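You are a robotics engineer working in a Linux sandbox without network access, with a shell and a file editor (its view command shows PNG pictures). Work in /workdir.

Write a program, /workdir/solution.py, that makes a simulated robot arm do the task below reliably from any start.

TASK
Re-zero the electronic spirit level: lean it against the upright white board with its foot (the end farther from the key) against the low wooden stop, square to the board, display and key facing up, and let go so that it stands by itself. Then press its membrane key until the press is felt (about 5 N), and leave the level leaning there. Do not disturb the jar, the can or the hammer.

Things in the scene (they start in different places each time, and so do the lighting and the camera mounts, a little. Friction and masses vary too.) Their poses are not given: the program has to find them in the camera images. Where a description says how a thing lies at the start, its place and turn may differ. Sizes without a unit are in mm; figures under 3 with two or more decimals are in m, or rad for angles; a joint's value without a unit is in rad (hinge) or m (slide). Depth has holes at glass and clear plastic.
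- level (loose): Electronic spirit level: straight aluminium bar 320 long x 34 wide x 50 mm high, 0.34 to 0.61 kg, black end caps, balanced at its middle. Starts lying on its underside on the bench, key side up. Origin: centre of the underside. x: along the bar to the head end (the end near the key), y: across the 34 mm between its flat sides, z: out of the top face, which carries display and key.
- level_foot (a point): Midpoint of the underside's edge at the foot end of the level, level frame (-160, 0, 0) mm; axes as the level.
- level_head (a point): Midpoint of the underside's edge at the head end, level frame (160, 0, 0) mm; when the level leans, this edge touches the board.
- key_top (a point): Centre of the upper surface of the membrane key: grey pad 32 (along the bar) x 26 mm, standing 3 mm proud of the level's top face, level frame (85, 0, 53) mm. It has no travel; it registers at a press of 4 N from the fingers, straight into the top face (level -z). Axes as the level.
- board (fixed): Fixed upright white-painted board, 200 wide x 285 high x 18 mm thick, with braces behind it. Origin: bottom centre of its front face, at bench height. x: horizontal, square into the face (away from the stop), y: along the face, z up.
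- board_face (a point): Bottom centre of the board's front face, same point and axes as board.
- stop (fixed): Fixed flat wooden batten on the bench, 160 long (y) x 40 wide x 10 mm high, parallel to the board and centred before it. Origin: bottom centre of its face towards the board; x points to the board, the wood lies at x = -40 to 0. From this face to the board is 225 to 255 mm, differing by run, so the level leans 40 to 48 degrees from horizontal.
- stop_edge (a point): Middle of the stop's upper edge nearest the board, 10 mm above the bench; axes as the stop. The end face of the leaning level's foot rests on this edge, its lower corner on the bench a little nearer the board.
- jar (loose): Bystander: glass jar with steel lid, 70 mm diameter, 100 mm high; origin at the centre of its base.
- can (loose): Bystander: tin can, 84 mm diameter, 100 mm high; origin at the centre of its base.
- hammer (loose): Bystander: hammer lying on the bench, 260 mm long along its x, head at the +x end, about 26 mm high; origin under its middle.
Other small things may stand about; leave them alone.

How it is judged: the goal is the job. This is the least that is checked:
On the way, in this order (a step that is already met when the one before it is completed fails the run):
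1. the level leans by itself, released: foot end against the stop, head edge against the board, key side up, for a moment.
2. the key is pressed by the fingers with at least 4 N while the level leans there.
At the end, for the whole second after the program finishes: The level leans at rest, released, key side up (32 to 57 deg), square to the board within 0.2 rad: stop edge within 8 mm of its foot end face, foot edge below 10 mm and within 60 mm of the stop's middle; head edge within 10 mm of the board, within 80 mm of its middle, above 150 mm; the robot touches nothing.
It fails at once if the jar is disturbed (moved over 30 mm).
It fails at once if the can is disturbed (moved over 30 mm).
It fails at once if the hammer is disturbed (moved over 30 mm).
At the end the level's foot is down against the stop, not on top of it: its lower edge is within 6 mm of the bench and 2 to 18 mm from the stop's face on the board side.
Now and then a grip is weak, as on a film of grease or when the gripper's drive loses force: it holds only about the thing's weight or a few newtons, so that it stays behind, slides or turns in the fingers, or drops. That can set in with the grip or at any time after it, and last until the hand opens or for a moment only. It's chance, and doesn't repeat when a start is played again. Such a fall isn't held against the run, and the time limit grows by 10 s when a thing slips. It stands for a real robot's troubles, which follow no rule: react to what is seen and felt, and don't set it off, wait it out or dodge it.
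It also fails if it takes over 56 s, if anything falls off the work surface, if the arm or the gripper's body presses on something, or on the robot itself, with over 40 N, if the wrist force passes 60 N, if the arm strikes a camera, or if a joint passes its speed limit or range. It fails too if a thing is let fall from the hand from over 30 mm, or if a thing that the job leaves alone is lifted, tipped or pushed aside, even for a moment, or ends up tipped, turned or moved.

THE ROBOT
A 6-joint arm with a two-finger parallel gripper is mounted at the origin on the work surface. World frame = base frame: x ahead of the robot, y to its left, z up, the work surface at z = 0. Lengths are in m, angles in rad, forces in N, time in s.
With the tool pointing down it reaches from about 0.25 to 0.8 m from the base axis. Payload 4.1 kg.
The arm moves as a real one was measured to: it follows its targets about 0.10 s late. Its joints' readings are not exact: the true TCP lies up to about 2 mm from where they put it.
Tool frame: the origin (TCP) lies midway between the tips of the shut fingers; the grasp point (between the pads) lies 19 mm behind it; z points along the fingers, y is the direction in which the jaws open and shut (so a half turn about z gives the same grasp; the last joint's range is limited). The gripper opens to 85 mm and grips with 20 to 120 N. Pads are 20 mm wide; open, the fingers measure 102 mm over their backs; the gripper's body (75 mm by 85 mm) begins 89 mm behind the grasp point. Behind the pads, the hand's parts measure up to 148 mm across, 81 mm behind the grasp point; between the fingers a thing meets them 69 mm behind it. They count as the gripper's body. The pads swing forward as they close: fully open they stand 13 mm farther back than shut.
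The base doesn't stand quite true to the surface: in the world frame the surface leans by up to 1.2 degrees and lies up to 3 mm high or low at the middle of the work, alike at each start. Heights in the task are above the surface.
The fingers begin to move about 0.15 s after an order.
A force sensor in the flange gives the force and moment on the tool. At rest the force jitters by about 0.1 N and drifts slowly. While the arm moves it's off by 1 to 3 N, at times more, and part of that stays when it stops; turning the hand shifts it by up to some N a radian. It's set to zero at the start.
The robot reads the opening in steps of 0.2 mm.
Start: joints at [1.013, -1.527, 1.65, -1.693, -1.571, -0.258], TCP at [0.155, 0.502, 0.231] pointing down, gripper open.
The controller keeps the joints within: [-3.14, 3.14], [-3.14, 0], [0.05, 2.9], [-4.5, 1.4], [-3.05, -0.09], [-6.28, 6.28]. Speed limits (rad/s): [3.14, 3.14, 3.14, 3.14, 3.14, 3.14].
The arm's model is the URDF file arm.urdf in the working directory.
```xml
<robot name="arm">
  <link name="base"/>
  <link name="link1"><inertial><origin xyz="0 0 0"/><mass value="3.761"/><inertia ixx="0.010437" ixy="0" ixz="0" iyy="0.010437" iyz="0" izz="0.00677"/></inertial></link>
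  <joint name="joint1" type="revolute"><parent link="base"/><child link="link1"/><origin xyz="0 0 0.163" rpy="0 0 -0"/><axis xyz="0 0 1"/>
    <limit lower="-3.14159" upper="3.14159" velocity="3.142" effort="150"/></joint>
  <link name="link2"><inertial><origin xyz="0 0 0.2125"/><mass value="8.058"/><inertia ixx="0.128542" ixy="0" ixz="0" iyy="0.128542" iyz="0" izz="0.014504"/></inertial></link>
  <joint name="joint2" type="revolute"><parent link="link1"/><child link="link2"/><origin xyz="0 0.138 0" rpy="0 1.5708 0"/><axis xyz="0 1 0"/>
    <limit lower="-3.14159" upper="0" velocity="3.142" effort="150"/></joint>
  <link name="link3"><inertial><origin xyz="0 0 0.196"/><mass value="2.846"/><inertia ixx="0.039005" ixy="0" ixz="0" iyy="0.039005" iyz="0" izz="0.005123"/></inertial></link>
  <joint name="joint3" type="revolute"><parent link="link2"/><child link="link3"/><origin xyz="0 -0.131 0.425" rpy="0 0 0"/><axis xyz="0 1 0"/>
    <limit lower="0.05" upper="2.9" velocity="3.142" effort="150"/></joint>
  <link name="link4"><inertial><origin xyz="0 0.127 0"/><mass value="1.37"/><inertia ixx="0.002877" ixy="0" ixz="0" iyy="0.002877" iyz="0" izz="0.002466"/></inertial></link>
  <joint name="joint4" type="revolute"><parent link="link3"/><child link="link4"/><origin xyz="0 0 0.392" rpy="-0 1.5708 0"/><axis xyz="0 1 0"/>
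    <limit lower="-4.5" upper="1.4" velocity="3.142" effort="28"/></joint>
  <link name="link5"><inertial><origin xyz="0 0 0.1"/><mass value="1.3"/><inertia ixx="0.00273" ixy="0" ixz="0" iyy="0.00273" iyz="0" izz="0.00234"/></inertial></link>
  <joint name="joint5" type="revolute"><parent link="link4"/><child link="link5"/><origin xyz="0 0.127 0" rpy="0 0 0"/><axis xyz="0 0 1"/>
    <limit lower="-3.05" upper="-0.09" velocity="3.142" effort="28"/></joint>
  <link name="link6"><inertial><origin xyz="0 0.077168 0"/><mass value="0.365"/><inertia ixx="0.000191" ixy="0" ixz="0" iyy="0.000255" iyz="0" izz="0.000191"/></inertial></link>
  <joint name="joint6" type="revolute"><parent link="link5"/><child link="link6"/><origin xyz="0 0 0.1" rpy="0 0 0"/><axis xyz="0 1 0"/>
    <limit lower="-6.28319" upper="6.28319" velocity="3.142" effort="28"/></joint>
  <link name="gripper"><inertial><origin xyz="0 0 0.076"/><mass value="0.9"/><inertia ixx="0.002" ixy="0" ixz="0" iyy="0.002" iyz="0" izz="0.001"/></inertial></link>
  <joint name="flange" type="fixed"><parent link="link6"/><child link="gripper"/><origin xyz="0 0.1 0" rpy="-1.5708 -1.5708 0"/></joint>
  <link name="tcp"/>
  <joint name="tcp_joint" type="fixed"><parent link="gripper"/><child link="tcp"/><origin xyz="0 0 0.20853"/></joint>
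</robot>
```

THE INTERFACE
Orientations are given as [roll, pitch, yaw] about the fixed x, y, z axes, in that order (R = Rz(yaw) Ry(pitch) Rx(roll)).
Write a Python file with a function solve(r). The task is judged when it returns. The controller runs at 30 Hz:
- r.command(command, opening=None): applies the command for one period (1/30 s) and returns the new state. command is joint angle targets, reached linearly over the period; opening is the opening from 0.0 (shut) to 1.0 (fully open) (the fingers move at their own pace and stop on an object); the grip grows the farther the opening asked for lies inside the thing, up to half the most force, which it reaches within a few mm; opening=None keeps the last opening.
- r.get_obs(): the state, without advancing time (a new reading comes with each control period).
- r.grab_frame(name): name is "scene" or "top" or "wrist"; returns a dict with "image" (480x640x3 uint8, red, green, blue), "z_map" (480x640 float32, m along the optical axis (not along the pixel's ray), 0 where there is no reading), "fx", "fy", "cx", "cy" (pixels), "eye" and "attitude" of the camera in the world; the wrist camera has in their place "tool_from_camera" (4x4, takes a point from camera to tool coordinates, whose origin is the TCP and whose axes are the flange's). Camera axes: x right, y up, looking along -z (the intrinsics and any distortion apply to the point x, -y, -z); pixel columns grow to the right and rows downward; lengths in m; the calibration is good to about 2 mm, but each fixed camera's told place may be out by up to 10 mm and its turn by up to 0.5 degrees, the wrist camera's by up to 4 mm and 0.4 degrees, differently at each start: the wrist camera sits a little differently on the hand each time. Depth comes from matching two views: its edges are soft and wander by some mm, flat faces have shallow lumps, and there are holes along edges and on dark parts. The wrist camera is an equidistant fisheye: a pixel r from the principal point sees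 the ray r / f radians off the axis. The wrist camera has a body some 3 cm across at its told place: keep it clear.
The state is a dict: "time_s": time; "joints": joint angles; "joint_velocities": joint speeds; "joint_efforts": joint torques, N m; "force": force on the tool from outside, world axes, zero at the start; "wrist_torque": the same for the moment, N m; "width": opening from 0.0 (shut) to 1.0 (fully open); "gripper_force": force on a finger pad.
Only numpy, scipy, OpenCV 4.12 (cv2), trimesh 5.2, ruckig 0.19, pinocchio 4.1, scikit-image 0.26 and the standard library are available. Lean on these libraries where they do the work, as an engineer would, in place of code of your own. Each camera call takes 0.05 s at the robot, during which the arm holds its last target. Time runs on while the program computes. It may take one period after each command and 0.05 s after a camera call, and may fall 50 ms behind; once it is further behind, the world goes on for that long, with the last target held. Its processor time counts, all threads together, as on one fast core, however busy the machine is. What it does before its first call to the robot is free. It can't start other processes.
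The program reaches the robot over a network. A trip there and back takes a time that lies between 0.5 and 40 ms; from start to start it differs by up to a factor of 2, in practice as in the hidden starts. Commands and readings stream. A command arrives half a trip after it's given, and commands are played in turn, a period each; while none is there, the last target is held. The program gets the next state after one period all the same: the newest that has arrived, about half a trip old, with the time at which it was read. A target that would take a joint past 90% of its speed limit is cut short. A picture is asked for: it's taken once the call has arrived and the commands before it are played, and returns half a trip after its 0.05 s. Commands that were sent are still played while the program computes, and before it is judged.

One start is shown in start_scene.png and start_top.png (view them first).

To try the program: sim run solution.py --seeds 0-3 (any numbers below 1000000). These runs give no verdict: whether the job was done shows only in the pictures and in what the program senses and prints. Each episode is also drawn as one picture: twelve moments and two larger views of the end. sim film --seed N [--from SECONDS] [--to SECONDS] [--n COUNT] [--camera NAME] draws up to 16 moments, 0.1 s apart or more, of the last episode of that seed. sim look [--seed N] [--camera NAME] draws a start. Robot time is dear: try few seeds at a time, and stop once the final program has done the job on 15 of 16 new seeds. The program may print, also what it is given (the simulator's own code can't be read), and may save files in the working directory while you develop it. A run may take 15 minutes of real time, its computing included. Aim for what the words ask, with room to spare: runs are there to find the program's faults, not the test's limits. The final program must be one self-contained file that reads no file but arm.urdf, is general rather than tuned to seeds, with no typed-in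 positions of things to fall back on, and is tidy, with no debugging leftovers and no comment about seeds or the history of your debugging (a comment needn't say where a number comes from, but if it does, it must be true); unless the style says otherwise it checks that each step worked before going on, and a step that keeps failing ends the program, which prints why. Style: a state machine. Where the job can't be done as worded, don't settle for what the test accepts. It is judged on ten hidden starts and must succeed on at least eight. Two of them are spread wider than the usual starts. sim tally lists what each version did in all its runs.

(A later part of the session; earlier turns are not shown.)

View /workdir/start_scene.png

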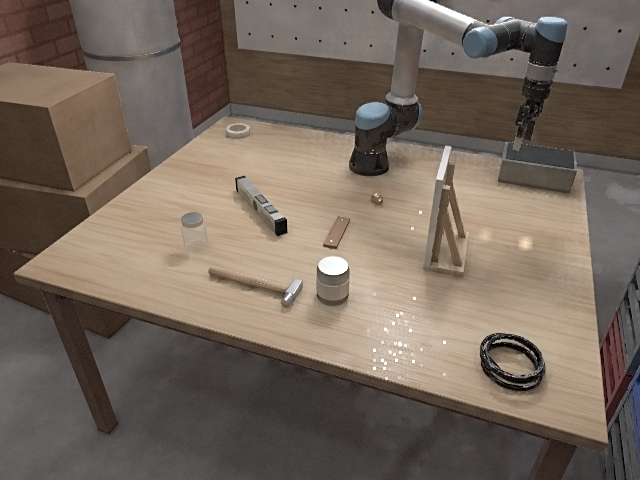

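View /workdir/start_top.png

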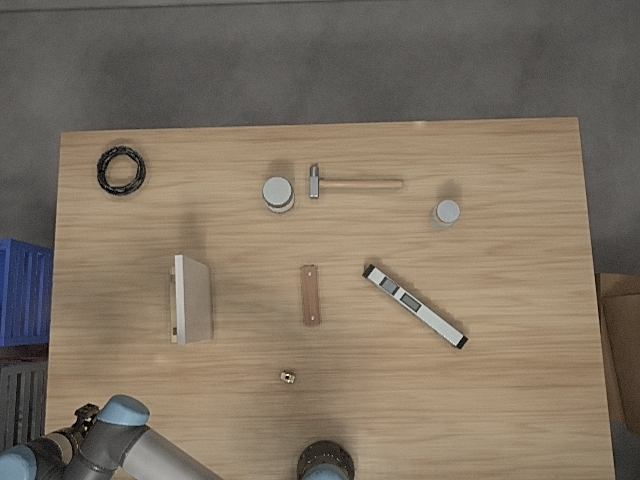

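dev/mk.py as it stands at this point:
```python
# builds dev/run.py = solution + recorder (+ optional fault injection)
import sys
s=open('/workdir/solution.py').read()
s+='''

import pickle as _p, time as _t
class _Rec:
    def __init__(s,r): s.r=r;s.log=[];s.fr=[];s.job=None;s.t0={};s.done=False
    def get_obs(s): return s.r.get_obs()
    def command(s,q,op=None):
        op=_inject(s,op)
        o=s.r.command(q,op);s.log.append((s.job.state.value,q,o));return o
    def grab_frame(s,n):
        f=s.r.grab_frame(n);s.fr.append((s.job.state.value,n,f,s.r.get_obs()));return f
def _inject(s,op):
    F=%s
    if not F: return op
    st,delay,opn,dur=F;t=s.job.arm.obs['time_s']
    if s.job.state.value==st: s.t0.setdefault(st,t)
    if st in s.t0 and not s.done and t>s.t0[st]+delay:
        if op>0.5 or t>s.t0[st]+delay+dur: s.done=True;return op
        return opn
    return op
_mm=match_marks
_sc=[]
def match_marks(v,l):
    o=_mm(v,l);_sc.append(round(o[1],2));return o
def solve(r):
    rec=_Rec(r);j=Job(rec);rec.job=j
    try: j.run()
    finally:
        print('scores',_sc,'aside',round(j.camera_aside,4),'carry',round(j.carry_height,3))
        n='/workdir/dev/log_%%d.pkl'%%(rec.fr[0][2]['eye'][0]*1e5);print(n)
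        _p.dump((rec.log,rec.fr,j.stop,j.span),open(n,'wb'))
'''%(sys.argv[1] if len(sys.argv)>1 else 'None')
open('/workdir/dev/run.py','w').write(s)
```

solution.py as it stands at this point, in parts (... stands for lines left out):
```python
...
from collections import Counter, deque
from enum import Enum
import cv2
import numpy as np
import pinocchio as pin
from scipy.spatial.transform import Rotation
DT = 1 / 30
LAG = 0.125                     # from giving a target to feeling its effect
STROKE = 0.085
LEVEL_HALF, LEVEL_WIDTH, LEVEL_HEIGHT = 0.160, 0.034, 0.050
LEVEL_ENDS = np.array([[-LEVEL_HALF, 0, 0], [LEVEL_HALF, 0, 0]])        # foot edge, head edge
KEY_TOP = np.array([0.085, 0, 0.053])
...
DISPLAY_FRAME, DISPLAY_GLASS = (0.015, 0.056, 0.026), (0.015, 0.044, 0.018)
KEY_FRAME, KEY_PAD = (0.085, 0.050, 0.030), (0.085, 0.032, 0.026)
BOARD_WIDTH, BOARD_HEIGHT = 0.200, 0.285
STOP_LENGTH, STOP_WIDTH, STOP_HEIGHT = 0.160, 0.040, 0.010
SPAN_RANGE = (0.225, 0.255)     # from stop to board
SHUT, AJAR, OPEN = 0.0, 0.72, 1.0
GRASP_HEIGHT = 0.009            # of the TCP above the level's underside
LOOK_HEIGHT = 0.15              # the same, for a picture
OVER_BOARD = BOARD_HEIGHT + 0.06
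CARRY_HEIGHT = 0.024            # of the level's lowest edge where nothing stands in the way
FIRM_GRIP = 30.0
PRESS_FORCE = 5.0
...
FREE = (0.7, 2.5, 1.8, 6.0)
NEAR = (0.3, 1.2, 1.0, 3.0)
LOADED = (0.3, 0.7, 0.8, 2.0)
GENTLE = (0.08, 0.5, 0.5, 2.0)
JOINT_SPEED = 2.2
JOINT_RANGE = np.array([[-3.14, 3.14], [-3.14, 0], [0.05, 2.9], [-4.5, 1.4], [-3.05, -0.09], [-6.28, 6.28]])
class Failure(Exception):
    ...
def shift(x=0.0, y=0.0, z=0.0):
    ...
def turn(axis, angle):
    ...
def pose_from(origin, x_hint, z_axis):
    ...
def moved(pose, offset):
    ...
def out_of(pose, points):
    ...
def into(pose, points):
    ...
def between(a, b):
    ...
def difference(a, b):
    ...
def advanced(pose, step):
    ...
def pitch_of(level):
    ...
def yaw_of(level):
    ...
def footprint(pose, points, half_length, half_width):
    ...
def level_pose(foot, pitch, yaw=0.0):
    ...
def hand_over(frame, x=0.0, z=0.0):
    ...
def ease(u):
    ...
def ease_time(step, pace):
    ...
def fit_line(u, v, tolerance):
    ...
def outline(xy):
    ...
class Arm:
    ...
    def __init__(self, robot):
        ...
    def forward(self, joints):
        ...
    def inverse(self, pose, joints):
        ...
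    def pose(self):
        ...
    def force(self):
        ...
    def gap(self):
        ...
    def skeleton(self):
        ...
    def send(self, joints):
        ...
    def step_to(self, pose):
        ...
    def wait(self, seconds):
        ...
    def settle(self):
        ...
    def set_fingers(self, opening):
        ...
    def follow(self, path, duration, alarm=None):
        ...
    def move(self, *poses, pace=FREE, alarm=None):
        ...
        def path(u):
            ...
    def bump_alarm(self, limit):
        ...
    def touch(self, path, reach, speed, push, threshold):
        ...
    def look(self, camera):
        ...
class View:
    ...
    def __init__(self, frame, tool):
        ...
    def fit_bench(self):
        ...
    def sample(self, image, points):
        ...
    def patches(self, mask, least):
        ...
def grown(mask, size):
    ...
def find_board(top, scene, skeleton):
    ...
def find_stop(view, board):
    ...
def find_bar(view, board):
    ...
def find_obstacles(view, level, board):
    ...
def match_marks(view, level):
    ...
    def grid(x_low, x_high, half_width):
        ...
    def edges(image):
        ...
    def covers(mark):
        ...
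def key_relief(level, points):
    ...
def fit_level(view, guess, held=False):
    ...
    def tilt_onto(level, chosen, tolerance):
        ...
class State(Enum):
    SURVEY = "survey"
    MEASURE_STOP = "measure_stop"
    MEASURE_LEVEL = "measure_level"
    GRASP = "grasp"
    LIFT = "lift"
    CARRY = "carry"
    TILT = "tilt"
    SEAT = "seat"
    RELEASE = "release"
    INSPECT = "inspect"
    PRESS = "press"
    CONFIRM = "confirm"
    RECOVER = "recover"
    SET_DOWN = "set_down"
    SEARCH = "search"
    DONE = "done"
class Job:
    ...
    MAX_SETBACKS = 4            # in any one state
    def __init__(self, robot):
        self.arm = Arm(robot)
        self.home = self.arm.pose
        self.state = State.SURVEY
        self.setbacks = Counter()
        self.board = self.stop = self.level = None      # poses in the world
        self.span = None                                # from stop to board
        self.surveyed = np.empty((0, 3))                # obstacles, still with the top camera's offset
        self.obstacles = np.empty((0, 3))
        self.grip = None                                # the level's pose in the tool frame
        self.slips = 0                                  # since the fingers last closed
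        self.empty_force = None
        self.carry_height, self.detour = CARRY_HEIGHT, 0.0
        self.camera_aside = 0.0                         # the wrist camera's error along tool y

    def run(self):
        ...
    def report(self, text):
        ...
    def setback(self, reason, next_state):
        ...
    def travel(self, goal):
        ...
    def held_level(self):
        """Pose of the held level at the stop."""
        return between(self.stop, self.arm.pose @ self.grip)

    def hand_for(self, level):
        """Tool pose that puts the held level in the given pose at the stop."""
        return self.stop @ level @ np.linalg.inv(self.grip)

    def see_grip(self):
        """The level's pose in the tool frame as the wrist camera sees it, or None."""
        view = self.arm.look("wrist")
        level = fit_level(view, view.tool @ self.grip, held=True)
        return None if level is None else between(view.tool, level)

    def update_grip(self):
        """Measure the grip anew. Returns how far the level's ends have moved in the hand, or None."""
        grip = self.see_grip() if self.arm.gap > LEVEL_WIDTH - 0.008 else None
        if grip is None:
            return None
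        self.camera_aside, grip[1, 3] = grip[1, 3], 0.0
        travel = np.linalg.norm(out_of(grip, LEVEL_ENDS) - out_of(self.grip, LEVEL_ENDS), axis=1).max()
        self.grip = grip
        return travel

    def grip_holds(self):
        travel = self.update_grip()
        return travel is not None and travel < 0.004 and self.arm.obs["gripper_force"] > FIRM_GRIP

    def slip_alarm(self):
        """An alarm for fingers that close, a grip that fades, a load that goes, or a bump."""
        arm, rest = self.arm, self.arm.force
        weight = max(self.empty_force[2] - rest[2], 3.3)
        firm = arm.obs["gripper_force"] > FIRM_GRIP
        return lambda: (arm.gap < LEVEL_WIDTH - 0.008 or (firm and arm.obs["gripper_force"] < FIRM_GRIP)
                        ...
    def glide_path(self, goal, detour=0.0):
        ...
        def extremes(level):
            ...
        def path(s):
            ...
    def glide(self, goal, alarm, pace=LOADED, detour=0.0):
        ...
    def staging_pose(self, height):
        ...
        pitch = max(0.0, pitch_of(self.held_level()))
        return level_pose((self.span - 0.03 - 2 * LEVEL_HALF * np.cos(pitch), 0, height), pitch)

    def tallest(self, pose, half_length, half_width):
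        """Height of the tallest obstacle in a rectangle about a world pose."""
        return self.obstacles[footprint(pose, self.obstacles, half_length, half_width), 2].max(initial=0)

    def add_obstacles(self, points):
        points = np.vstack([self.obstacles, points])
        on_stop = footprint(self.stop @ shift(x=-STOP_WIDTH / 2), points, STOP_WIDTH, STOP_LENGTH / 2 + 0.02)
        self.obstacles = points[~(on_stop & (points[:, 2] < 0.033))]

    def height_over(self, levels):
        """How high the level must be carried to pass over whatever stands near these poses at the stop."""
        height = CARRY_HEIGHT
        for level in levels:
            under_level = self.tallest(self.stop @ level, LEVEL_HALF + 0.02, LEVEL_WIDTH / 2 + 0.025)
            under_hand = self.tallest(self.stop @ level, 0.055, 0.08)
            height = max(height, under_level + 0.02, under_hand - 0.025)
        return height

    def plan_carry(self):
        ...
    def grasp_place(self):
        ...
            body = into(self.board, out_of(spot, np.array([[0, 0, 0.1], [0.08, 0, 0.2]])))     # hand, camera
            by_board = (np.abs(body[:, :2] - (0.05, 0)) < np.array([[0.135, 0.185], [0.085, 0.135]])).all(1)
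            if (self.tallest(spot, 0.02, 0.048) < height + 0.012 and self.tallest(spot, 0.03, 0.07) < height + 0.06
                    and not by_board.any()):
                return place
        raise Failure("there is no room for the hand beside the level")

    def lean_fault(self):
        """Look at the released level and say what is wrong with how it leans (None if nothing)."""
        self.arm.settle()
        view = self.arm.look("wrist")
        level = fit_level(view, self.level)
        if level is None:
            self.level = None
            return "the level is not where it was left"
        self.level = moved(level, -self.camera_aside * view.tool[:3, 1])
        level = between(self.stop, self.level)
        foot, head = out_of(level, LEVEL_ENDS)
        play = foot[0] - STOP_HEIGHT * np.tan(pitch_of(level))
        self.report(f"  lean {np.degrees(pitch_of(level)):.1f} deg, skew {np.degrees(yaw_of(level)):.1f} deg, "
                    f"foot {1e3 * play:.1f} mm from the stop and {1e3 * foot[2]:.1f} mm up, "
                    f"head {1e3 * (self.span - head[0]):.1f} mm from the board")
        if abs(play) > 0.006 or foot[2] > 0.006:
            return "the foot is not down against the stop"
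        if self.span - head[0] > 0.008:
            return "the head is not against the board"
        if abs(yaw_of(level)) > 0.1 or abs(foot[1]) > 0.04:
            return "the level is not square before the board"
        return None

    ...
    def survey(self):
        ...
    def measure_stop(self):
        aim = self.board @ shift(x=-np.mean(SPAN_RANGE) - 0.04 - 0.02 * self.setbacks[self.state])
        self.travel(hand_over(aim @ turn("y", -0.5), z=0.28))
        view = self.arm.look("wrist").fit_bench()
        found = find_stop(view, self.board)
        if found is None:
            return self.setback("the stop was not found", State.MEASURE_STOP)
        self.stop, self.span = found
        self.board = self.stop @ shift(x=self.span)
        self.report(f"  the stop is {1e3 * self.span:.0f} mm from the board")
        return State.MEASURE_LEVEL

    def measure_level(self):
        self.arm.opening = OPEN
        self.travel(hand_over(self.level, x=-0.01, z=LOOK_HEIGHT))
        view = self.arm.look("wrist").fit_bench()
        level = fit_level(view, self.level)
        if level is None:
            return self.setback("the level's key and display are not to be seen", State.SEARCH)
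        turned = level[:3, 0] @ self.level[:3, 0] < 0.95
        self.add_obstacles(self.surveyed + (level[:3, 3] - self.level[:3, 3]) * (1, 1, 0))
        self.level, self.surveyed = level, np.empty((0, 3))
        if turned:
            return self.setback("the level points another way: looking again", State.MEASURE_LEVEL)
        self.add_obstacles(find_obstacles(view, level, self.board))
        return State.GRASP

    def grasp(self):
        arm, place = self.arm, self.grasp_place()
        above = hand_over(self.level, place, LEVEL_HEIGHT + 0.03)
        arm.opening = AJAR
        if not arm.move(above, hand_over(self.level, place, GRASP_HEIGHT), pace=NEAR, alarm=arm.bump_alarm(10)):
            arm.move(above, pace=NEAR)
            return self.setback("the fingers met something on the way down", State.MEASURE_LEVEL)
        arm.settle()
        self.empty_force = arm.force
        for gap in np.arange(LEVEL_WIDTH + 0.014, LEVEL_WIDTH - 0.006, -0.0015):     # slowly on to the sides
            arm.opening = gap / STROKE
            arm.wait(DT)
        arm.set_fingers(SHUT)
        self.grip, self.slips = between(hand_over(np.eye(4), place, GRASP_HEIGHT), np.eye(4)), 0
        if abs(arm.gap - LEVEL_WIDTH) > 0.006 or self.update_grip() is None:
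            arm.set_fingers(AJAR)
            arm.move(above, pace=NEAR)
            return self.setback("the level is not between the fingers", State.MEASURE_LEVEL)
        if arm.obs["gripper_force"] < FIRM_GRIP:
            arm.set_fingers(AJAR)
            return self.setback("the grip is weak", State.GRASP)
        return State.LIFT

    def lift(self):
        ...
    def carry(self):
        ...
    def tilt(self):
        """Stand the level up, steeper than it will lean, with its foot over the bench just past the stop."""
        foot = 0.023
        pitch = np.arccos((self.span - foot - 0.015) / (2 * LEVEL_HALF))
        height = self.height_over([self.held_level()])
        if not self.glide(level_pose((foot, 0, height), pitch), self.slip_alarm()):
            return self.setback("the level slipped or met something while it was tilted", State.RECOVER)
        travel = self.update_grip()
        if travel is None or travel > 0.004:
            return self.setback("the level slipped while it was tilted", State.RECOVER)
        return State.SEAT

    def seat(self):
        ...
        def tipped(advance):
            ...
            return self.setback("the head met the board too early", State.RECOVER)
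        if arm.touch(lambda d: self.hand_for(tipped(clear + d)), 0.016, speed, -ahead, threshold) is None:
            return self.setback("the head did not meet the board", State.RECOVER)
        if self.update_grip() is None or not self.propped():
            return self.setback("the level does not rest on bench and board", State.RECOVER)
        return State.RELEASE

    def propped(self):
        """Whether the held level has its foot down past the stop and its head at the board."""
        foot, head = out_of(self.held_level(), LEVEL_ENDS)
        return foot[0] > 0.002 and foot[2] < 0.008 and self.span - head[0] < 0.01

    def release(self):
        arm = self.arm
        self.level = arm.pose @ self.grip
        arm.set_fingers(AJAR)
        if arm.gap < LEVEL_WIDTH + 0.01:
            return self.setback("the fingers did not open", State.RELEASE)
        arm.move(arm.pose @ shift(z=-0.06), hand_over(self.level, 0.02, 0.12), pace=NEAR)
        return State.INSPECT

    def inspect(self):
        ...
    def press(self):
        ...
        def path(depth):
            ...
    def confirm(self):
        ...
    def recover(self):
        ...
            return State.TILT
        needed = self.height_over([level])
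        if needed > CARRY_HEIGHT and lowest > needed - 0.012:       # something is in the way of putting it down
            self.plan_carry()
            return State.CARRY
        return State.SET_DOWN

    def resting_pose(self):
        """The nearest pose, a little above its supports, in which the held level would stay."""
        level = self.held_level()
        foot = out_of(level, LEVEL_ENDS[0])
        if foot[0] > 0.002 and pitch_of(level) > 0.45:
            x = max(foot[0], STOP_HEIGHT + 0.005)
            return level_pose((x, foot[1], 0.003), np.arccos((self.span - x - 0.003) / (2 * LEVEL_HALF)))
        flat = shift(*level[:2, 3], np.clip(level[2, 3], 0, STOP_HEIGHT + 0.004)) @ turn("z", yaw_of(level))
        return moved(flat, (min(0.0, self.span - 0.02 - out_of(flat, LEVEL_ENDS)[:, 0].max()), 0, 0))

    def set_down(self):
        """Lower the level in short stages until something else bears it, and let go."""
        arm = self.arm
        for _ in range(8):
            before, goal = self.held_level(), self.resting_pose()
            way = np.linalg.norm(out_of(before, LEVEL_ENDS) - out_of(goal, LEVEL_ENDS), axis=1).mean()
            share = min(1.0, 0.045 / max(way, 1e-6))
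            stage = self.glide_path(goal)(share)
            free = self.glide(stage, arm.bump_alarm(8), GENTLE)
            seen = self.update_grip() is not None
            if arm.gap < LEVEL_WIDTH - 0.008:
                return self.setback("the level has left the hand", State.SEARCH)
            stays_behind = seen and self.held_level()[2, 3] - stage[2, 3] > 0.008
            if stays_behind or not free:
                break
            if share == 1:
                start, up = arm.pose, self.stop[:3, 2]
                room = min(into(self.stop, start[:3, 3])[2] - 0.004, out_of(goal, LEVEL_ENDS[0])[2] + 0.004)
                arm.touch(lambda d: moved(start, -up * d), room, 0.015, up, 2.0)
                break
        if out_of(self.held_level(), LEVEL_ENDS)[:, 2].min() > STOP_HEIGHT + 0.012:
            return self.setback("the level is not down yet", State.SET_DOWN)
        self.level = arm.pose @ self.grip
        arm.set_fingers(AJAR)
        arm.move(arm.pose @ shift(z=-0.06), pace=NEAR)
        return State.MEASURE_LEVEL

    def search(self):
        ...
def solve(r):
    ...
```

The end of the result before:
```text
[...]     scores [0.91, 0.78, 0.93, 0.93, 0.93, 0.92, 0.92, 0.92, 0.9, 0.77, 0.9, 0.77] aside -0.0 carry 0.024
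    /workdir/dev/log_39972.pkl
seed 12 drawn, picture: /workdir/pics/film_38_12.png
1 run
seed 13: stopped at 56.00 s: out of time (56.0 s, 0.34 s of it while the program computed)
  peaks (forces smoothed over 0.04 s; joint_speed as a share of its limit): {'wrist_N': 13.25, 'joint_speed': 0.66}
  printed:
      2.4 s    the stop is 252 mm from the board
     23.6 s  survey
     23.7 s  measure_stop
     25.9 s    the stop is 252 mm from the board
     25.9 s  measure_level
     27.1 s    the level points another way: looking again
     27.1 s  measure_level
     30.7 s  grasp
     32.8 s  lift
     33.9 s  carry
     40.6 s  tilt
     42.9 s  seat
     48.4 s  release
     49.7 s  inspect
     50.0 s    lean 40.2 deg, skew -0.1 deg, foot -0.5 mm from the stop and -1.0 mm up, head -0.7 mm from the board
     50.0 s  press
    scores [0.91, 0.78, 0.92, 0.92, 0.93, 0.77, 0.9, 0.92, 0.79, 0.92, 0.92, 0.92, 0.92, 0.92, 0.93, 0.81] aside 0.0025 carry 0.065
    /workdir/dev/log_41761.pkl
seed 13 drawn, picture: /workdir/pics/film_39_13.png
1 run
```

```bash
cd /workdir && cat > dev/off4.py <<'E'
import sys,pickle,glob,numpy as np,itertools
for p in sorted(glob.glob('dev/log_*')):
    log,fr,stop,span=pickle.load(open(p,'rb'))
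    F=np.array([o['force'] for s,q,o in log]);A=np.array([F[max(0,i-3):i+1].mean(0) for i in range(len(F))]);out=[];i=0
    for s,g in itertools.groupby(log,key=lambda e:e[0]):
        n=len(list(g))
        if s in('carry','tilt'): out.append(f"{s} W{-A[i-1,2]:.1f} dz{(A[i:i+n,2]-A[i-1,2]).max():.1f} |{np.linalg.norm(F[i:i+n]-A[i-1],axis=1).max():.1f}|")
        if s in('grasp','lift','measure_stop','seat','press'): out.append(f"{s}|{np.linalg.norm(F[i:i+n]-A[max(i-1,0)],axis=1).max():.1f}|")
        i+=n
    print(p[8:13],*out)
E
python dev/off4.py; sim film --seed 12 --from 19.5 --to 24 --n 4 --camera wrist
```

View /workdir/pics/part_3_12.png

```text
37530 measure_stop|3.1| grasp|8.0| lift|11.9| carry W3.6 dz0.5 |1.6| tilt W3.6 dz3.6 |3.9| grasp|7.7| lift|12.2| carry W4.0 dz0.8 |2.1| tilt W4.0 dz0.9 |2.3| seat|8.5| press|6.0|
38738 measure_stop|3.4| grasp|5.6| lift|10.1| carry W3.6 dz0.9 |2.6| tilt W3.4 dz2.4 |2.7| seat|6.5| press|6.2|
39021 measure_stop|1.7| grasp|7.9| lift|14.9| carry W5.9 dz1.1 |2.3| tilt W5.6 dz0.5 |2.4| seat|5.9| press|6.8|
39142 measure_stop|3.5| grasp|33.1| lift|17.8| carry W4.5 dz1.4 |2.3| grasp|20.7| lift|14.8| carry W4.4 dz0.5 |0.8| tilt W4.2 dz0.2 |3.5| seat|7.6| press|5.7|
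39276 measure_stop|3.0| grasp|22.5| lift|15.5| carry W4.9 dz1.2 |2.2| tilt W4.7 dz0.2 |1.4| seat|5.6| press|6.6|
39349 measure_stop|4.3| grasp|7.7| lift|11.6| carry W4.0 dz0.9 |3.2| tilt W3.7 dz1.3 |2.6| grasp|7.5| lift|11.8| carry W3.8 dz0.4 |1.2| tilt W3.7 dz0.2 |4.1| seat|5.0| press|6.6|
39743 measure_stop|3.9| grasp|16.9| lift|10.7| carry W4.3 dz0.8 |2.3| tilt W4.1 dz0.4 |3.5| seat|4.7| press|6.1|
39972 measure_stop|3.4| grasp|9.2| lift|15.8| carry W6.1 dz1.3 |2.1| tilt W5.9 dz0.2 |1.5| tilt W6.1 dz0.2 |1.0| seat|6.5| press|6.9|
40277 measure_stop|2.8| grasp|9.1| lift|11.8| carry W3.9 dz0.9 |2.4| tilt W3.5 dz1.7 |3.4| press|7.2|
40899 measure_stop|2.9| grasp|18.1| lift|13.4| carry W6.2 dz1.0 |2.5| tilt W5.8 dz0.0 |2.9| seat|5.9| press|6.2|
41082 measure_stop|2.6| grasp|5.8| lift|13.2| carry W5.7 dz6.7 |7.4| grasp|7.6| lift|14.0| carry W5.8 dz0.9 |2.2| tilt W5.6 dz0.2 |1.7| seat|7.5| press|6.6|
41761 measure_stop|3.9| grasp|10.3| lift|16.8| carry W5.4 dz0.6 |4.5| tilt W5.2 dz-0.0 |2.9| seat|3.6| press|6.2|
42130 measure_stop|3.0| grasp|7.0| lift|13.8| carry W6.3 dz0.8 |2.2| tilt W6.4 dz0.6 |1.6| seat|7.6| press|6.4|
picture: /workdir/pics/part_3_12.png
```

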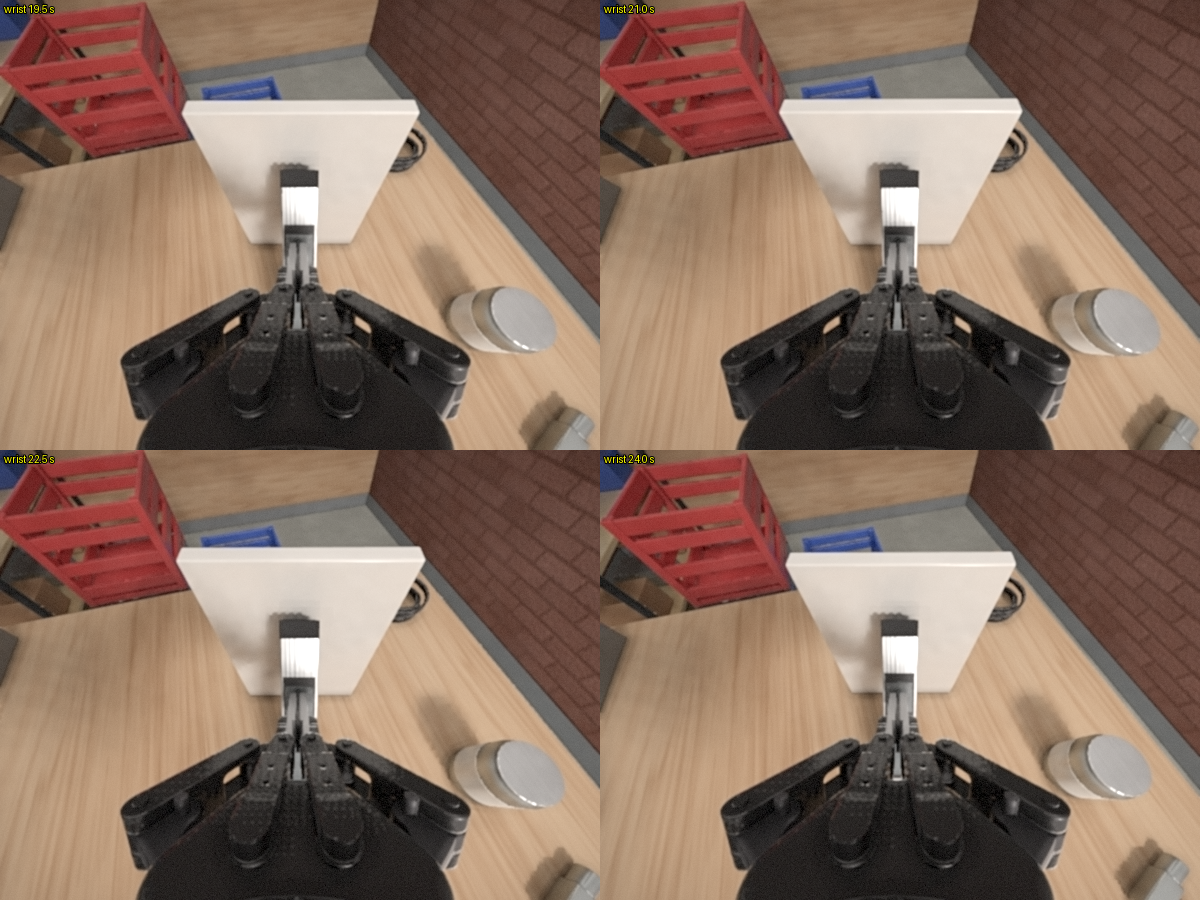

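```bash
cd /workdir && python - <<'E'
s=open('solution.py').read()
def rep(a,b):
    global s
    assert s.count(a)==1,a
    s=s.replace(a,b)
a=s.index('        height = self.height_over([self.held_level()])');b=s.index('        return State.SEAT')
s=s[:a]+'''        height, rest = self.height_over([self.held_level()]), self.arm.force
        arrived = self.glide(level_pose((foot, 0, height), pitch), self.slip_alarm())
        if not self.grip_holds() or np.linalg.norm(self.arm.force - rest) > 8:
            return self.setback("the level slipped or met something while it was tilted", State.RECOVER)
        if not arrived:
            return self.setback("the load changed, but the level sits in the hand as before", State.TILT)
'''+s[b:]
a=s.index('    def add_obstacles');b=s.index('    def height_over')
s=s[:a]+'''    def map_obstacles(self, view, level):
        """Merge the first close view with the survey, whose offset shows in where it put the level."""
        offset = (level[:3, 3] - self.level[:3, 3]) * (1, 1, 0)
        points = np.vstack([self.surveyed + offset, find_obstacles(view, level, self.board)])
        on_stop = footprint(self.stop @ shift(x=-STOP_WIDTH / 2), points, STOP_WIDTH, STOP_LENGTH / 2 + 0.02)
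        self.obstacles = points[~(on_stop & (points[:, 2] < 0.033))]

'''+s[b:]
rep('''        self.add_obstacles(self.surveyed + (level[:3, 3] - self.level[:3, 3]) * (1, 1, 0))
        self.level, self.surveyed = level, np.empty((0, 3))
''','''        if self.obstacles is None:
            self.map_obstacles(view.fit_bench(), level)
        self.level = level
''')
rep('''        view = self.arm.look("wrist").fit_bench()
        level = fit_level''','''        view = self.arm.look("wrist")
        level = fit_level''')
rep("        self.add_obstacles(find_obstacles(view, level, self.board))\n","")
rep('''        self.surveyed = np.empty((0, 3))                # obstacles, still with the top camera's offset
        self.obstacles = np.empty((0, 3))
''','''        self.surveyed = self.obstacles = None           # from the top camera alone, and from both cameras
''')
a=s.index('    def see_grip');b=s.index('    def grip_holds')
s=s[:a]+'''    def update_grip(self):
        """Measure the grip with the wrist camera. Returns how far the level's ends have moved, or None."""
        if self.arm.gap < LEVEL_WIDTH - 0.008:
            return None
        view = self.arm.look("wrist")
        level = fit_level(view, view.tool @ self.grip, held=True)
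        if level is None:
            return None
        grip = between(view.tool, level)
        self.camera_aside, grip[1, 3] = grip[1, 3], 0.0        # the fingers centre the level
        travel = np.linalg.norm(out_of(grip, LEVEL_ENDS) - out_of(self.grip, LEVEL_ENDS), axis=1).max()
        self.grip = grip
        return travel

'''+s[b:]
# helpers belong with the helpers
def cut(start,end):
    global s
    a=s.index(start);b=s.index(end);t=s[a:b];s=s[:a]+s[b:];return t
t=cut('    def propped','    def release')+cut('    def resting_pose','    def set_down')
rep('    def lean_fault',t+'    def lean_fault')
rep("between(hand_over(np.eye(4), place, GRASP_HEIGHT), np.eye(4)), 0","between(arm.pose, self.level), 0")
open('solution.py','w').write(s)
E
python dev/mk.py; cat >> dev/run.py <<'E'
_lf=Job.lean_fault
def lf(s):
    o=_lf(s)
    if not s.setbacks[State.INSPECT]:
        s.level=None;s.setbacks[State.SEARCH]=1;return "injected fault"
    return o
Job.lean_fault=lf
E
sim run dev/run.py --seeds 14; sed -n '/^class Job/,$p' solution.py
```

```text
seed 14: ran (49.06 s, 0.43 s of it while the program computed)
  peaks (forces smoothed over 0.04 s; joint_speed as a share of its limit): {'wrist_N': 24.0, 'joint_speed': 0.66}
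  printed:
      0.0 s  survey
      0.1 s  measure_stop
      3.9 s    the stop is 235 mm from the board
      3.9 s  measure_level
      4.8 s  grasp
      6.9 s  lift
      7.7 s    the level did not come up with the hand
      7.7 s  recover
      8.0 s  set_down
      9.5 s  measure_level
     10.2 s  grasp
     12.2 s  lift
     13.0 s  carry
     15.3 s  tilt
     17.8 s  seat
     22.8 s  release
     24.2 s  inspect
     24.4 s    lean 45.1 deg, skew -0.1 deg, foot 0.1 mm from the stop and 0.1 mm up, head -1.0 mm from the board
     24.4 s    injected fault
     24.4 s  search
     28.3 s  measure_level
     31.5 s  grasp
     33.6 s  lift
     34.4 s  carry
     35.0 s  tilt
     35.9 s  seat
     39.3 s    the head met the board too early
     39.3 s  recover
     39.6 s  release
     40.9 s  inspect
     41.2 s    lean 45.1 deg, skew -0.1 deg, foot 0.2 mm from the stop and 0.3 mm up, head -1.1 mm from the board
     41.2 s  press
     46.7 s    pressed with 5.6 N
     46.7 s  confirm
     47.7 s    lean 45.1 deg, skew -0.1 deg, foot -0.2 mm from the stop and -0.1 mm up, head -0.8 mm from the board
     47.7 s  done: the key was pressed and the level leans in place
    scores [0.93, 0.79, 0.93, 0.93, 0.93, 0.94, 0.92, 0.79, 0.93, 0.93, 0.93, 0.9, 0.91, 0.92, 0.79, 0.93, 0.8, 0.91, 0.91, 0.91, 0.91, 0.91, 0.92, 0.79, 0.93, 0.8] aside 0.0015 carry 0.024
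    /workdir/dev/log_42216.pkl
seed 14 drawn, picture: /workdir/pics/film_40_14.png
1 run
class Job:
    """One method for each state: it acts, checks the outcome and returns the next state."""

    MAX_SETBACKS = 4            # in any one state

    def __init__(self, robot):
        self.arm = Arm(robot)
        self.home = self.arm.pose
        self.state = State.SURVEY
        self.setbacks = Counter()
        self.board = self.stop = self.level = None      # poses in the world
        self.span = None                                # from stop to board
        self.surveyed = self.obstacles = None           # from the top camera alone, and from both cameras
        self.grip = None                                # the level's pose in the tool frame
        self.slips = 0                                  # since the fingers last closed
        self.empty_force = None
        self.carry_height, self.detour = CARRY_HEIGHT, 0.0
        self.camera_aside = 0.0                         # the wrist camera's error along tool y

    def run(self):
        try:
            while self.state is not State.DONE:
                self.report(self.state.value)
                self.state = getattr(self, self.state.value)()
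            self.report("done: the key was pressed and the level leans in place")
        except Failure as reason:
            self.report(f"giving up in state {self.state.value}: {reason}")

    def report(self, text):
        print(f"{self.arm.obs['time_s']:5.1f} s  {text}")

    def setback(self, reason, next_state):
        self.setbacks[self.state] += 1
        if self.setbacks[self.state] >= self.MAX_SETBACKS:
            raise Failure(f"{reason}, and this step has failed {self.MAX_SETBACKS} times")
        self.report(f"  {reason}")
        return next_state

    # -- helpers; "at the stop" means in the stop's frame

    def travel(self, goal):
        """Take the empty hand to a pose, over the board if it is anywhere near the way."""
        start = self.arm.pose
        way = into(self.board, np.linspace(start[:3, 3], goal[:3, 3], 20))
        past_board = np.any((np.abs(way[:, :2] - (0.05, 0)) < (0.175, 0.24)).all(1))
        height = OVER_BOARD if past_board else LOOK_HEIGHT - 0.01
        vias = [moved(pose, (0, 0, height - pose[2, 3])) for pose in (start, goal) if pose[2, 3] < height]
        if not self.arm.move(*vias, goal, alarm=self.arm.bump_alarm(25)):
            raise Failure("the hand ran into something")
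        self.arm.settle()

    def held_level(self):
        """Pose of the held level at the stop."""
        return between(self.stop, self.arm.pose @ self.grip)

    def hand_for(self, level):
        """Tool pose that puts the held level in the given pose at the stop."""
        return self.stop @ level @ np.linalg.inv(self.grip)

    def update_grip(self):
        """Measure the grip with the wrist camera. Returns how far the level's ends have moved, or None."""
        if self.arm.gap < LEVEL_WIDTH - 0.008:
            return None
        view = self.arm.look("wrist")
        level = fit_level(view, view.tool @ self.grip, held=True)
        if level is None:
            return None
        grip = between(view.tool, level)
        self.camera_aside, grip[1, 3] = grip[1, 3], 0.0        # the fingers centre the level
        travel = np.linalg.norm(out_of(grip, LEVEL_ENDS) - out_of(self.grip, LEVEL_ENDS), axis=1).max()
        self.grip = grip
        return travel

    def grip_holds(self):
        travel = self.update_grip()
        return travel is not None and travel < 0.004 and self.arm.obs["gripper_force"] > FIRM_GRIP

    def slip_alarm(self):
        """An alarm for fingers that close, a grip that fades, a load that goes, or a bump."""
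        arm, rest = self.arm, self.arm.force
        weight = max(self.empty_force[2] - rest[2], 3.3)
        firm = arm.obs["gripper_force"] > FIRM_GRIP
        return lambda: (arm.gap < LEVEL_WIDTH - 0.008 or (firm and arm.obs["gripper_force"] < FIRM_GRIP)
                        or arm.force[2] - rest[2] > 0.9 * weight or np.linalg.norm(arm.obs["force"] - rest) > 12)

    def glide_path(self, goal, detour=0.0):
        """Path of the held level at the stop, on which its lowest and its foremost end move evenly.

        The path bows out sideways by `detour`.
        """
        def extremes(level):
            ends = out_of(level, LEVEL_ENDS)
            return np.array([ends[:, 0].max(), 0, ends[:, 2].min()])

        start = self.held_level()
        step = difference(start, goal)

        def path(s):
            level = moved(advanced(start, step * s), (0, detour * np.sin(np.pi * s), 0))
            return moved(level, (1 - s) * extremes(start) + s * extremes(goal) - extremes(level))
        return path

    def glide(self, goal, alarm, pace=LOADED, detour=0.0):
        path = self.glide_path(goal, detour)
        duration = ease_time(difference(self.arm.pose, self.hand_for(goal)), pace) + 8 * abs(detour)
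        arrived = self.arm.follow(lambda u: self.hand_for(path(ease(u))), duration, alarm)
        self.arm.settle()
        return arrived

    def staging_pose(self, height):
        """The held level squared up before the board, as steep as it is now."""
        pitch = max(0.0, pitch_of(self.held_level()))
        return level_pose((self.span - 0.03 - 2 * LEVEL_HALF * np.cos(pitch), 0, height), pitch)

    def tallest(self, pose, half_length, half_width):
        """Height of the tallest obstacle in a rectangle about a world pose."""
        return self.obstacles[footprint(pose, self.obstacles, half_length, half_width), 2].max(initial=0)

    def map_obstacles(self, view, level):
        """Merge the first close view with the survey, whose offset shows in where it put the level."""
        offset = (level[:3, 3] - self.level[:3, 3]) * (1, 1, 0)
        points = np.vstack([self.surveyed + offset, find_obstacles(view, level, self.board)])
        on_stop = footprint(self.stop @ shift(x=-STOP_WIDTH / 2), points, STOP_WIDTH, STOP_LENGTH / 2 + 0.02)
        self.obstacles = points[~(on_stop & (points[:, 2] < 0.033))]

    def height_over(self, levels):
        """How high the level must be carried to pass over whatever stands near these poses at the stop."""
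        height = CARRY_HEIGHT
        for level in levels:
            under_level = self.tallest(self.stop @ level, LEVEL_HALF + 0.02, LEVEL_WIDTH / 2 + 0.025)
            under_hand = self.tallest(self.stop @ level, 0.055, 0.08)
            height = max(height, under_level + 0.02, under_hand - 0.025)
        return height

    def plan_carry(self):
        """Choose the way to the board that needs the least height, and of those the straightest."""
        goal, plans = self.staging_pose(0.0), []
        for detour in (0.0, 0.03, -0.03, 0.06, -0.06):
            plans.append((self.height_over(map(self.glide_path(goal, detour), np.linspace(0, 1, 25))), detour))
            if plans[-1][0] == CARRY_HEIGHT:
                break
        self.carry_height, self.detour = min(plans, key=lambda plan: plan[0] + 0.1 * abs(plan[1]))

    def grasp_place(self):
        """The place along the level, nearest its middle, that leaves room for the hand."""
        for place in (0.0, 0.015, -0.015, 0.03, -0.03):
            spot = self.level @ shift(x=place)
            height = between(self.stop, spot)[2, 3]
            body = into(self.board, out_of(spot, np.array([[0, 0, 0.1], [0.08, 0, 0.2]])))     # hand, camera
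            by_board = (np.abs(body[:, :2] - (0.05, 0)) < np.array([[0.135, 0.185], [0.085, 0.135]])).all(1)
            if (self.tallest(spot, 0.02, 0.048) < height + 0.012 and self.tallest(spot, 0.03, 0.07) < height + 0.06
                    and not by_board.any()):
                return place
        raise Failure("there is no room for the hand beside the level")

    def propped(self):
        """Whether the held level has its foot down past the stop and its head at the board."""
        foot, head = out_of(self.held_level(), LEVEL_ENDS)
        return foot[0] > 0.002 and foot[2] < 0.008 and self.span - head[0] < 0.01

    def resting_pose(self):
        """The nearest pose, a little above its supports, in which the held level would stay."""
        level = self.held_level()
        foot = out_of(level, LEVEL_ENDS[0])
        if foot[0] > 0.002 and pitch_of(level) > 0.45:
            x = max(foot[0], STOP_HEIGHT + 0.005)
            return level_pose((x, foot[1], 0.003), np.arccos((self.span - x - 0.003) / (2 * LEVEL_HALF)))
        flat = shift(*level[:2, 3], np.clip(level[2, 3], 0, STOP_HEIGHT + 0.004)) @ turn("z", yaw_of(level))
        return moved(flat, (min(0.0, self.span - 0.02 - out_of(flat, LEVEL_ENDS)[:, 0].max()), 0, 0))

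    def lean_fault(self):
        """Look at the released level and say what is wrong with how it leans (None if nothing)."""
        self.arm.settle()
        view = self.arm.look("wrist")
        level = fit_level(view, self.level)
        if level is None:
            self.level = None
            return "the level is not where it was left"
        self.level = moved(level, -self.camera_aside * view.tool[:3, 1])
        level = between(self.stop, self.level)
        foot, head = out_of(level, LEVEL_ENDS)
        play = foot[0] - STOP_HEIGHT * np.tan(pitch_of(level))
        self.report(f"  lean {np.degrees(pitch_of(level)):.1f} deg, skew {np.degrees(yaw_of(level)):.1f} deg, "
                    f"foot {1e3 * play:.1f} mm from the stop and {1e3 * foot[2]:.1f} mm up, "
                    f"head {1e3 * (self.span - head[0]):.1f} mm from the board")
        if abs(play) > 0.006 or foot[2] > 0.006:
            return "the foot is not down against the stop"
        if self.span - head[0] > 0.008:
            return "the head is not against the board"
        if abs(yaw_of(level)) > 0.1 or abs(foot[1]) > 0.04:
            return "the level is not square before the board"
        return None

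    # -- states

    def survey(self):
        if self.setbacks[State.SURVEY]:         # the arm may be hiding something
            raised = moved(self.arm.pose, (0, 0, OVER_BOARD - self.arm.pose[2, 3]))
            self.arm.move(raised, turn("z", 0.2) @ raised)
            self.arm.settle()
        top, scene = self.arm.look("top").fit_bench(), self.arm.look("scene")
        self.board = find_board(top, scene, self.arm.skeleton())
        if self.board is None:
            return self.setback("the board was not found", State.SURVEY)
        self.level = find_bar(top, self.board)
        if self.level is None:
            return self.setback("the level was not found", State.SURVEY)
        self.surveyed = find_obstacles(top, self.level, self.board)
        return State.MEASURE_STOP

    def measure_stop(self):
        aim = self.board @ shift(x=-np.mean(SPAN_RANGE) - 0.04 - 0.02 * self.setbacks[self.state])
        self.travel(hand_over(aim @ turn("y", -0.5), z=0.28))
        view = self.arm.look("wrist").fit_bench()
        found = find_stop(view, self.board)
        if found is None:
            return self.setback("the stop was not found", State.MEASURE_STOP)
        self.stop, self.span = found
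        self.board = self.stop @ shift(x=self.span)
        self.report(f"  the stop is {1e3 * self.span:.0f} mm from the board")
        return State.MEASURE_LEVEL

    def measure_level(self):
        self.arm.opening = OPEN
        self.travel(hand_over(self.level, x=-0.01, z=LOOK_HEIGHT))
        view = self.arm.look("wrist")
        level = fit_level(view, self.level)
        if level is None:
            return self.setback("the level's key and display are not to be seen", State.SEARCH)
        turned = level[:3, 0] @ self.level[:3, 0] < 0.95
        if self.obstacles is None:
            self.map_obstacles(view.fit_bench(), level)
        self.level = level
        if turned:
            return self.setback("the level points another way: looking again", State.MEASURE_LEVEL)
        return State.GRASP

    def grasp(self):
        arm, place = self.arm, self.grasp_place()
        above = hand_over(self.level, place, LEVEL_HEIGHT + 0.03)
        arm.opening = AJAR
        if not arm.move(above, hand_over(self.level, place, GRASP_HEIGHT), pace=NEAR, alarm=arm.bump_alarm(10)):
            arm.move(above, pace=NEAR)
            return self.setback("the fingers met something on the way down", State.MEASURE_LEVEL)
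        arm.settle()
        self.empty_force = arm.force
        for gap in np.arange(LEVEL_WIDTH + 0.014, LEVEL_WIDTH - 0.006, -0.0015):     # slowly on to the sides
            arm.opening = gap / STROKE
            arm.wait(DT)
        arm.set_fingers(SHUT)
        self.grip, self.slips = between(arm.pose, self.level), 0
        if abs(arm.gap - LEVEL_WIDTH) > 0.006 or self.update_grip() is None:
            arm.set_fingers(AJAR)
            arm.move(above, pace=NEAR)
            return self.setback("the level is not between the fingers", State.MEASURE_LEVEL)
        if arm.obs["gripper_force"] < FIRM_GRIP:
            arm.set_fingers(AJAR)
            return self.setback("the grip is weak", State.GRASP)
        return State.LIFT

    def lift(self):
        level = self.held_level()
        ends = out_of(level, LEVEL_ENDS)
        self.plan_carry()
        back = 0.012 if self.span - ends[:, 0].max() < 0.015 else 0.0
        goal = moved(level, (-back, 0, max(self.carry_height - ends[:, 2].min(), 0.012)))
        if not (self.glide(goal, self.arm.bump_alarm(30)) and self.grip_holds()):
            return self.setback("the level did not come up with the hand", State.RECOVER)
        return State.CARRY

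    def carry(self):
        arrived = self.glide(self.staging_pose(self.carry_height), self.slip_alarm(), detour=self.detour)
        if not (arrived and self.grip_holds()):
            return self.setback("the level slipped or met something while it was carried", State.RECOVER)
        return State.TILT

    def tilt(self):
        """Stand the level up, steeper than it will lean, with its foot over the bench just past the stop."""
        foot = 0.023
        pitch = np.arccos((self.span - foot - 0.015) / (2 * LEVEL_HALF))
        height, rest = self.height_over([self.held_level()]), self.arm.force
        arrived = self.glide(level_pose((foot, 0, height), pitch), self.slip_alarm())
        if not self.grip_holds() or np.linalg.norm(self.arm.force - rest) > 8:
            return self.setback("the level slipped or met something while it was tilted", State.RECOVER)
        if not arrived:
            return self.setback("the load changed, but the level sits in the hand as before", State.TILT)
        return State.SEAT

    def seat(self):
        """Feel for the bench with the foot, then for the stop, then tip the head on to the board."""
        arm, ahead, up = self.arm, self.stop[:3, 0], self.stop[:3, 2]
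        play, speed, threshold = 0.0006, 0.009, 2.0
        level = self.held_level()
        pitch, foot = pitch_of(level), out_of(level, LEVEL_ENDS[0]) * (1, 1, 0) + (0, 0, 0.007)
        if not self.glide(level_pose(foot, pitch), self.slip_alarm()):
            return self.setback("the level slipped or met something on the way down", State.RECOVER)

        for push, axis, reach, what in ((up, 2, 0.016, "bench"), (ahead, 0, 0.022, "stop")):
            way = -np.eye(3)[axis]
            met = arm.touch(lambda d: self.hand_for(level_pose(foot + way * d, pitch)), reach, speed, push, threshold)
            if met is None:
                return self.setback(f"the foot did not meet the {what}", State.RECOVER)
            foot = foot + way * (met - play)
            arm.step_to(self.hand_for(level_pose(foot, pitch)))
            arm.settle()

        def tipped(advance):
            """The level with its head that much nearer the board, its end face still at the stop's edge."""
            angle = np.arccos(np.cos(pitch) + advance / (2 * LEVEL_HALF))
            return level_pose(foot + (STOP_HEIGHT * (np.tan(angle) - np.tan(pitch)), 0, 0), angle)

        clear = self.span - STOP_HEIGHT - 2 * LEVEL_HALF * np.cos(pitch) - 0.007
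        if not self.glide(tipped(clear), arm.bump_alarm(8)):
            return self.setback("the head met the board too early", State.RECOVER)
        if arm.touch(lambda d: self.hand_for(tipped(clear + d)), 0.016, speed, -ahead, threshold) is None:
            return self.setback("the head did not meet the board", State.RECOVER)
        if self.update_grip() is None or not self.propped():
            return self.setback("the level does not rest on bench and board", State.RECOVER)
        return State.RELEASE

    def release(self):
        arm = self.arm
        self.level = arm.pose @ self.grip
        arm.set_fingers(AJAR)
        if arm.gap < LEVEL_WIDTH + 0.01:
            return self.setback("the fingers did not open", State.RELEASE)
        arm.move(arm.pose @ shift(z=-0.06), hand_over(self.level, 0.02, 0.12), pace=NEAR)
        return State.INSPECT

    def inspect(self):
        fault = self.lean_fault()
        if fault:
            return self.setback(fault, State.SEARCH if self.level is None else State.MEASURE_LEVEL)
        return State.PRESS

    def press(self):
        arm, normal = self.arm, self.level[:3, 2]
        standoff, speed = 0.008, 0.003

        def path(depth):
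            return hand_over(self.level, KEY_TOP[0], KEY_TOP[2] + standoff - depth)

        arm.opening = SHUT
        arm.move(path(-0.025), path(0), pace=NEAR)
        arm.wait(0.35)
        rest, felt, held = arm.force, 0.0, 0
        depth = arm.touch(path, 2 * standoff + 0.002, speed, normal, 1.2) if arm.gap < 0.003 else None
        for _ in range(0 if depth is None else round(5 / DT)):
            depth += 8e-6 * (PRESS_FORCE + 0.8 - (arm.obs["force"] - rest) @ normal)
            arm.step_to(path(depth))
            felt = (arm.force - rest) @ normal
            held = held + 1 if felt > PRESS_FORCE else 0
            if held * DT > 0.25:
                break
        arm.move(path(-0.025), hand_over(self.level, 0.02, 0.12), pace=NEAR)
        if held * DT <= 0.25:
            return self.setback("the press was not felt", State.INSPECT)
        self.report(f"  pressed with {felt:.1f} N")
        return State.CONFIRM

    def confirm(self):
        self.arm.set_fingers(AJAR)
        fault = self.lean_fault()
        if fault:
            return self.setback(fault, State.SEARCH if self.level is None else State.MEASURE_LEVEL)
        return State.DONE

    def recover(self):
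        """Decide from what is left in the hand how to go on."""
        self.arm.settle()
        self.slips += 1
        if self.update_grip() is None:
            if self.arm.gap > LEVEL_WIDTH - 0.008:
                return State.SET_DOWN
            self.report("  the level has left the hand")
            return State.SEARCH
        if self.propped():
            return State.RELEASE
        level, hand = self.held_level(), np.linalg.inv(self.grip)
        lowest = out_of(level, LEVEL_ENDS)[:, 2].min()
        if hand[2, 3] > LEVEL_HEIGHT:
            self.report("  the level has slid out of the fingers")
            return State.SEARCH
        usable = (self.slips == 1 and self.arm.obs["gripper_force"] > FIRM_GRIP
                  and hand[2, 3] < LEVEL_HEIGHT - 0.025 and abs(pitch_of(hand)) < 0.25)
        if usable and pitch_of(level) > 0.45 and lowest > STOP_HEIGHT + 0.004:
            return State.TILT
        needed = self.height_over([level])
        if needed > CARRY_HEIGHT and lowest > needed - 0.012:       # something is in the way of putting it down
            self.plan_carry()
            return State.CARRY
        return State.SET_DOWN

    def set_down(self):
        """Lower the level in short stages until something else bears it, and let go."""
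        arm = self.arm
        for _ in range(8):
            before, goal = self.held_level(), self.resting_pose()
            way = np.linalg.norm(out_of(before, LEVEL_ENDS) - out_of(goal, LEVEL_ENDS), axis=1).mean()
            share = min(1.0, 0.045 / max(way, 1e-6))
            stage = self.glide_path(goal)(share)
            free = self.glide(stage, arm.bump_alarm(8), GENTLE)
            seen = self.update_grip() is not None
            if arm.gap < LEVEL_WIDTH - 0.008:
                return self.setback("the level has left the hand", State.SEARCH)
            stays_behind = seen and self.held_level()[2, 3] - stage[2, 3] > 0.008
            if stays_behind or not free:
                break
            if share == 1:
                start, up = arm.pose, self.stop[:3, 2]
                room = min(into(self.stop, start[:3, 3])[2] - 0.004, out_of(goal, LEVEL_ENDS[0])[2] + 0.004)
                arm.touch(lambda d: moved(start, -up * d), room, 0.015, up, 2.0)
                break
        if out_of(self.held_level(), LEVEL_ENDS)[:, 2].min() > STOP_HEIGHT + 0.012:
            return self.setback("the level is not down yet", State.SET_DOWN)
        self.level = arm.pose @ self.grip
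        arm.set_fingers(AJAR)
        arm.move(arm.pose @ shift(z=-0.06), pace=NEAR)
        return State.MEASURE_LEVEL

    def search(self):
        """Look for a lost level: from above with the wrist camera, or else with the arm out of the way."""
        arm = self.arm
        arm.move(arm.pose @ shift(z=-0.04), pace=NEAR)
        arm.opening = OPEN
        if self.setbacks[State.SEARCH] % 2 == 0:
            hand = between(self.stop, arm.pose)
            spot = shift(*hand[:2, 3]) @ turn("z", yaw_of(hand))
            self.travel(hand_over(self.stop @ spot, x=-0.08, z=0.3))
            view = arm.look("wrist")
        else:
            self.travel(moved(self.home, (0, 0, OVER_BOARD - self.home[2, 3])))
            view = arm.look("top")
        level = find_bar(view.fit_bench(), self.board)
        if level is None:
            return self.setback("the level was not found", State.SEARCH)
        self.level = level
        return State.MEASURE_LEVEL


def solve(r):
    Job(r).run()
```

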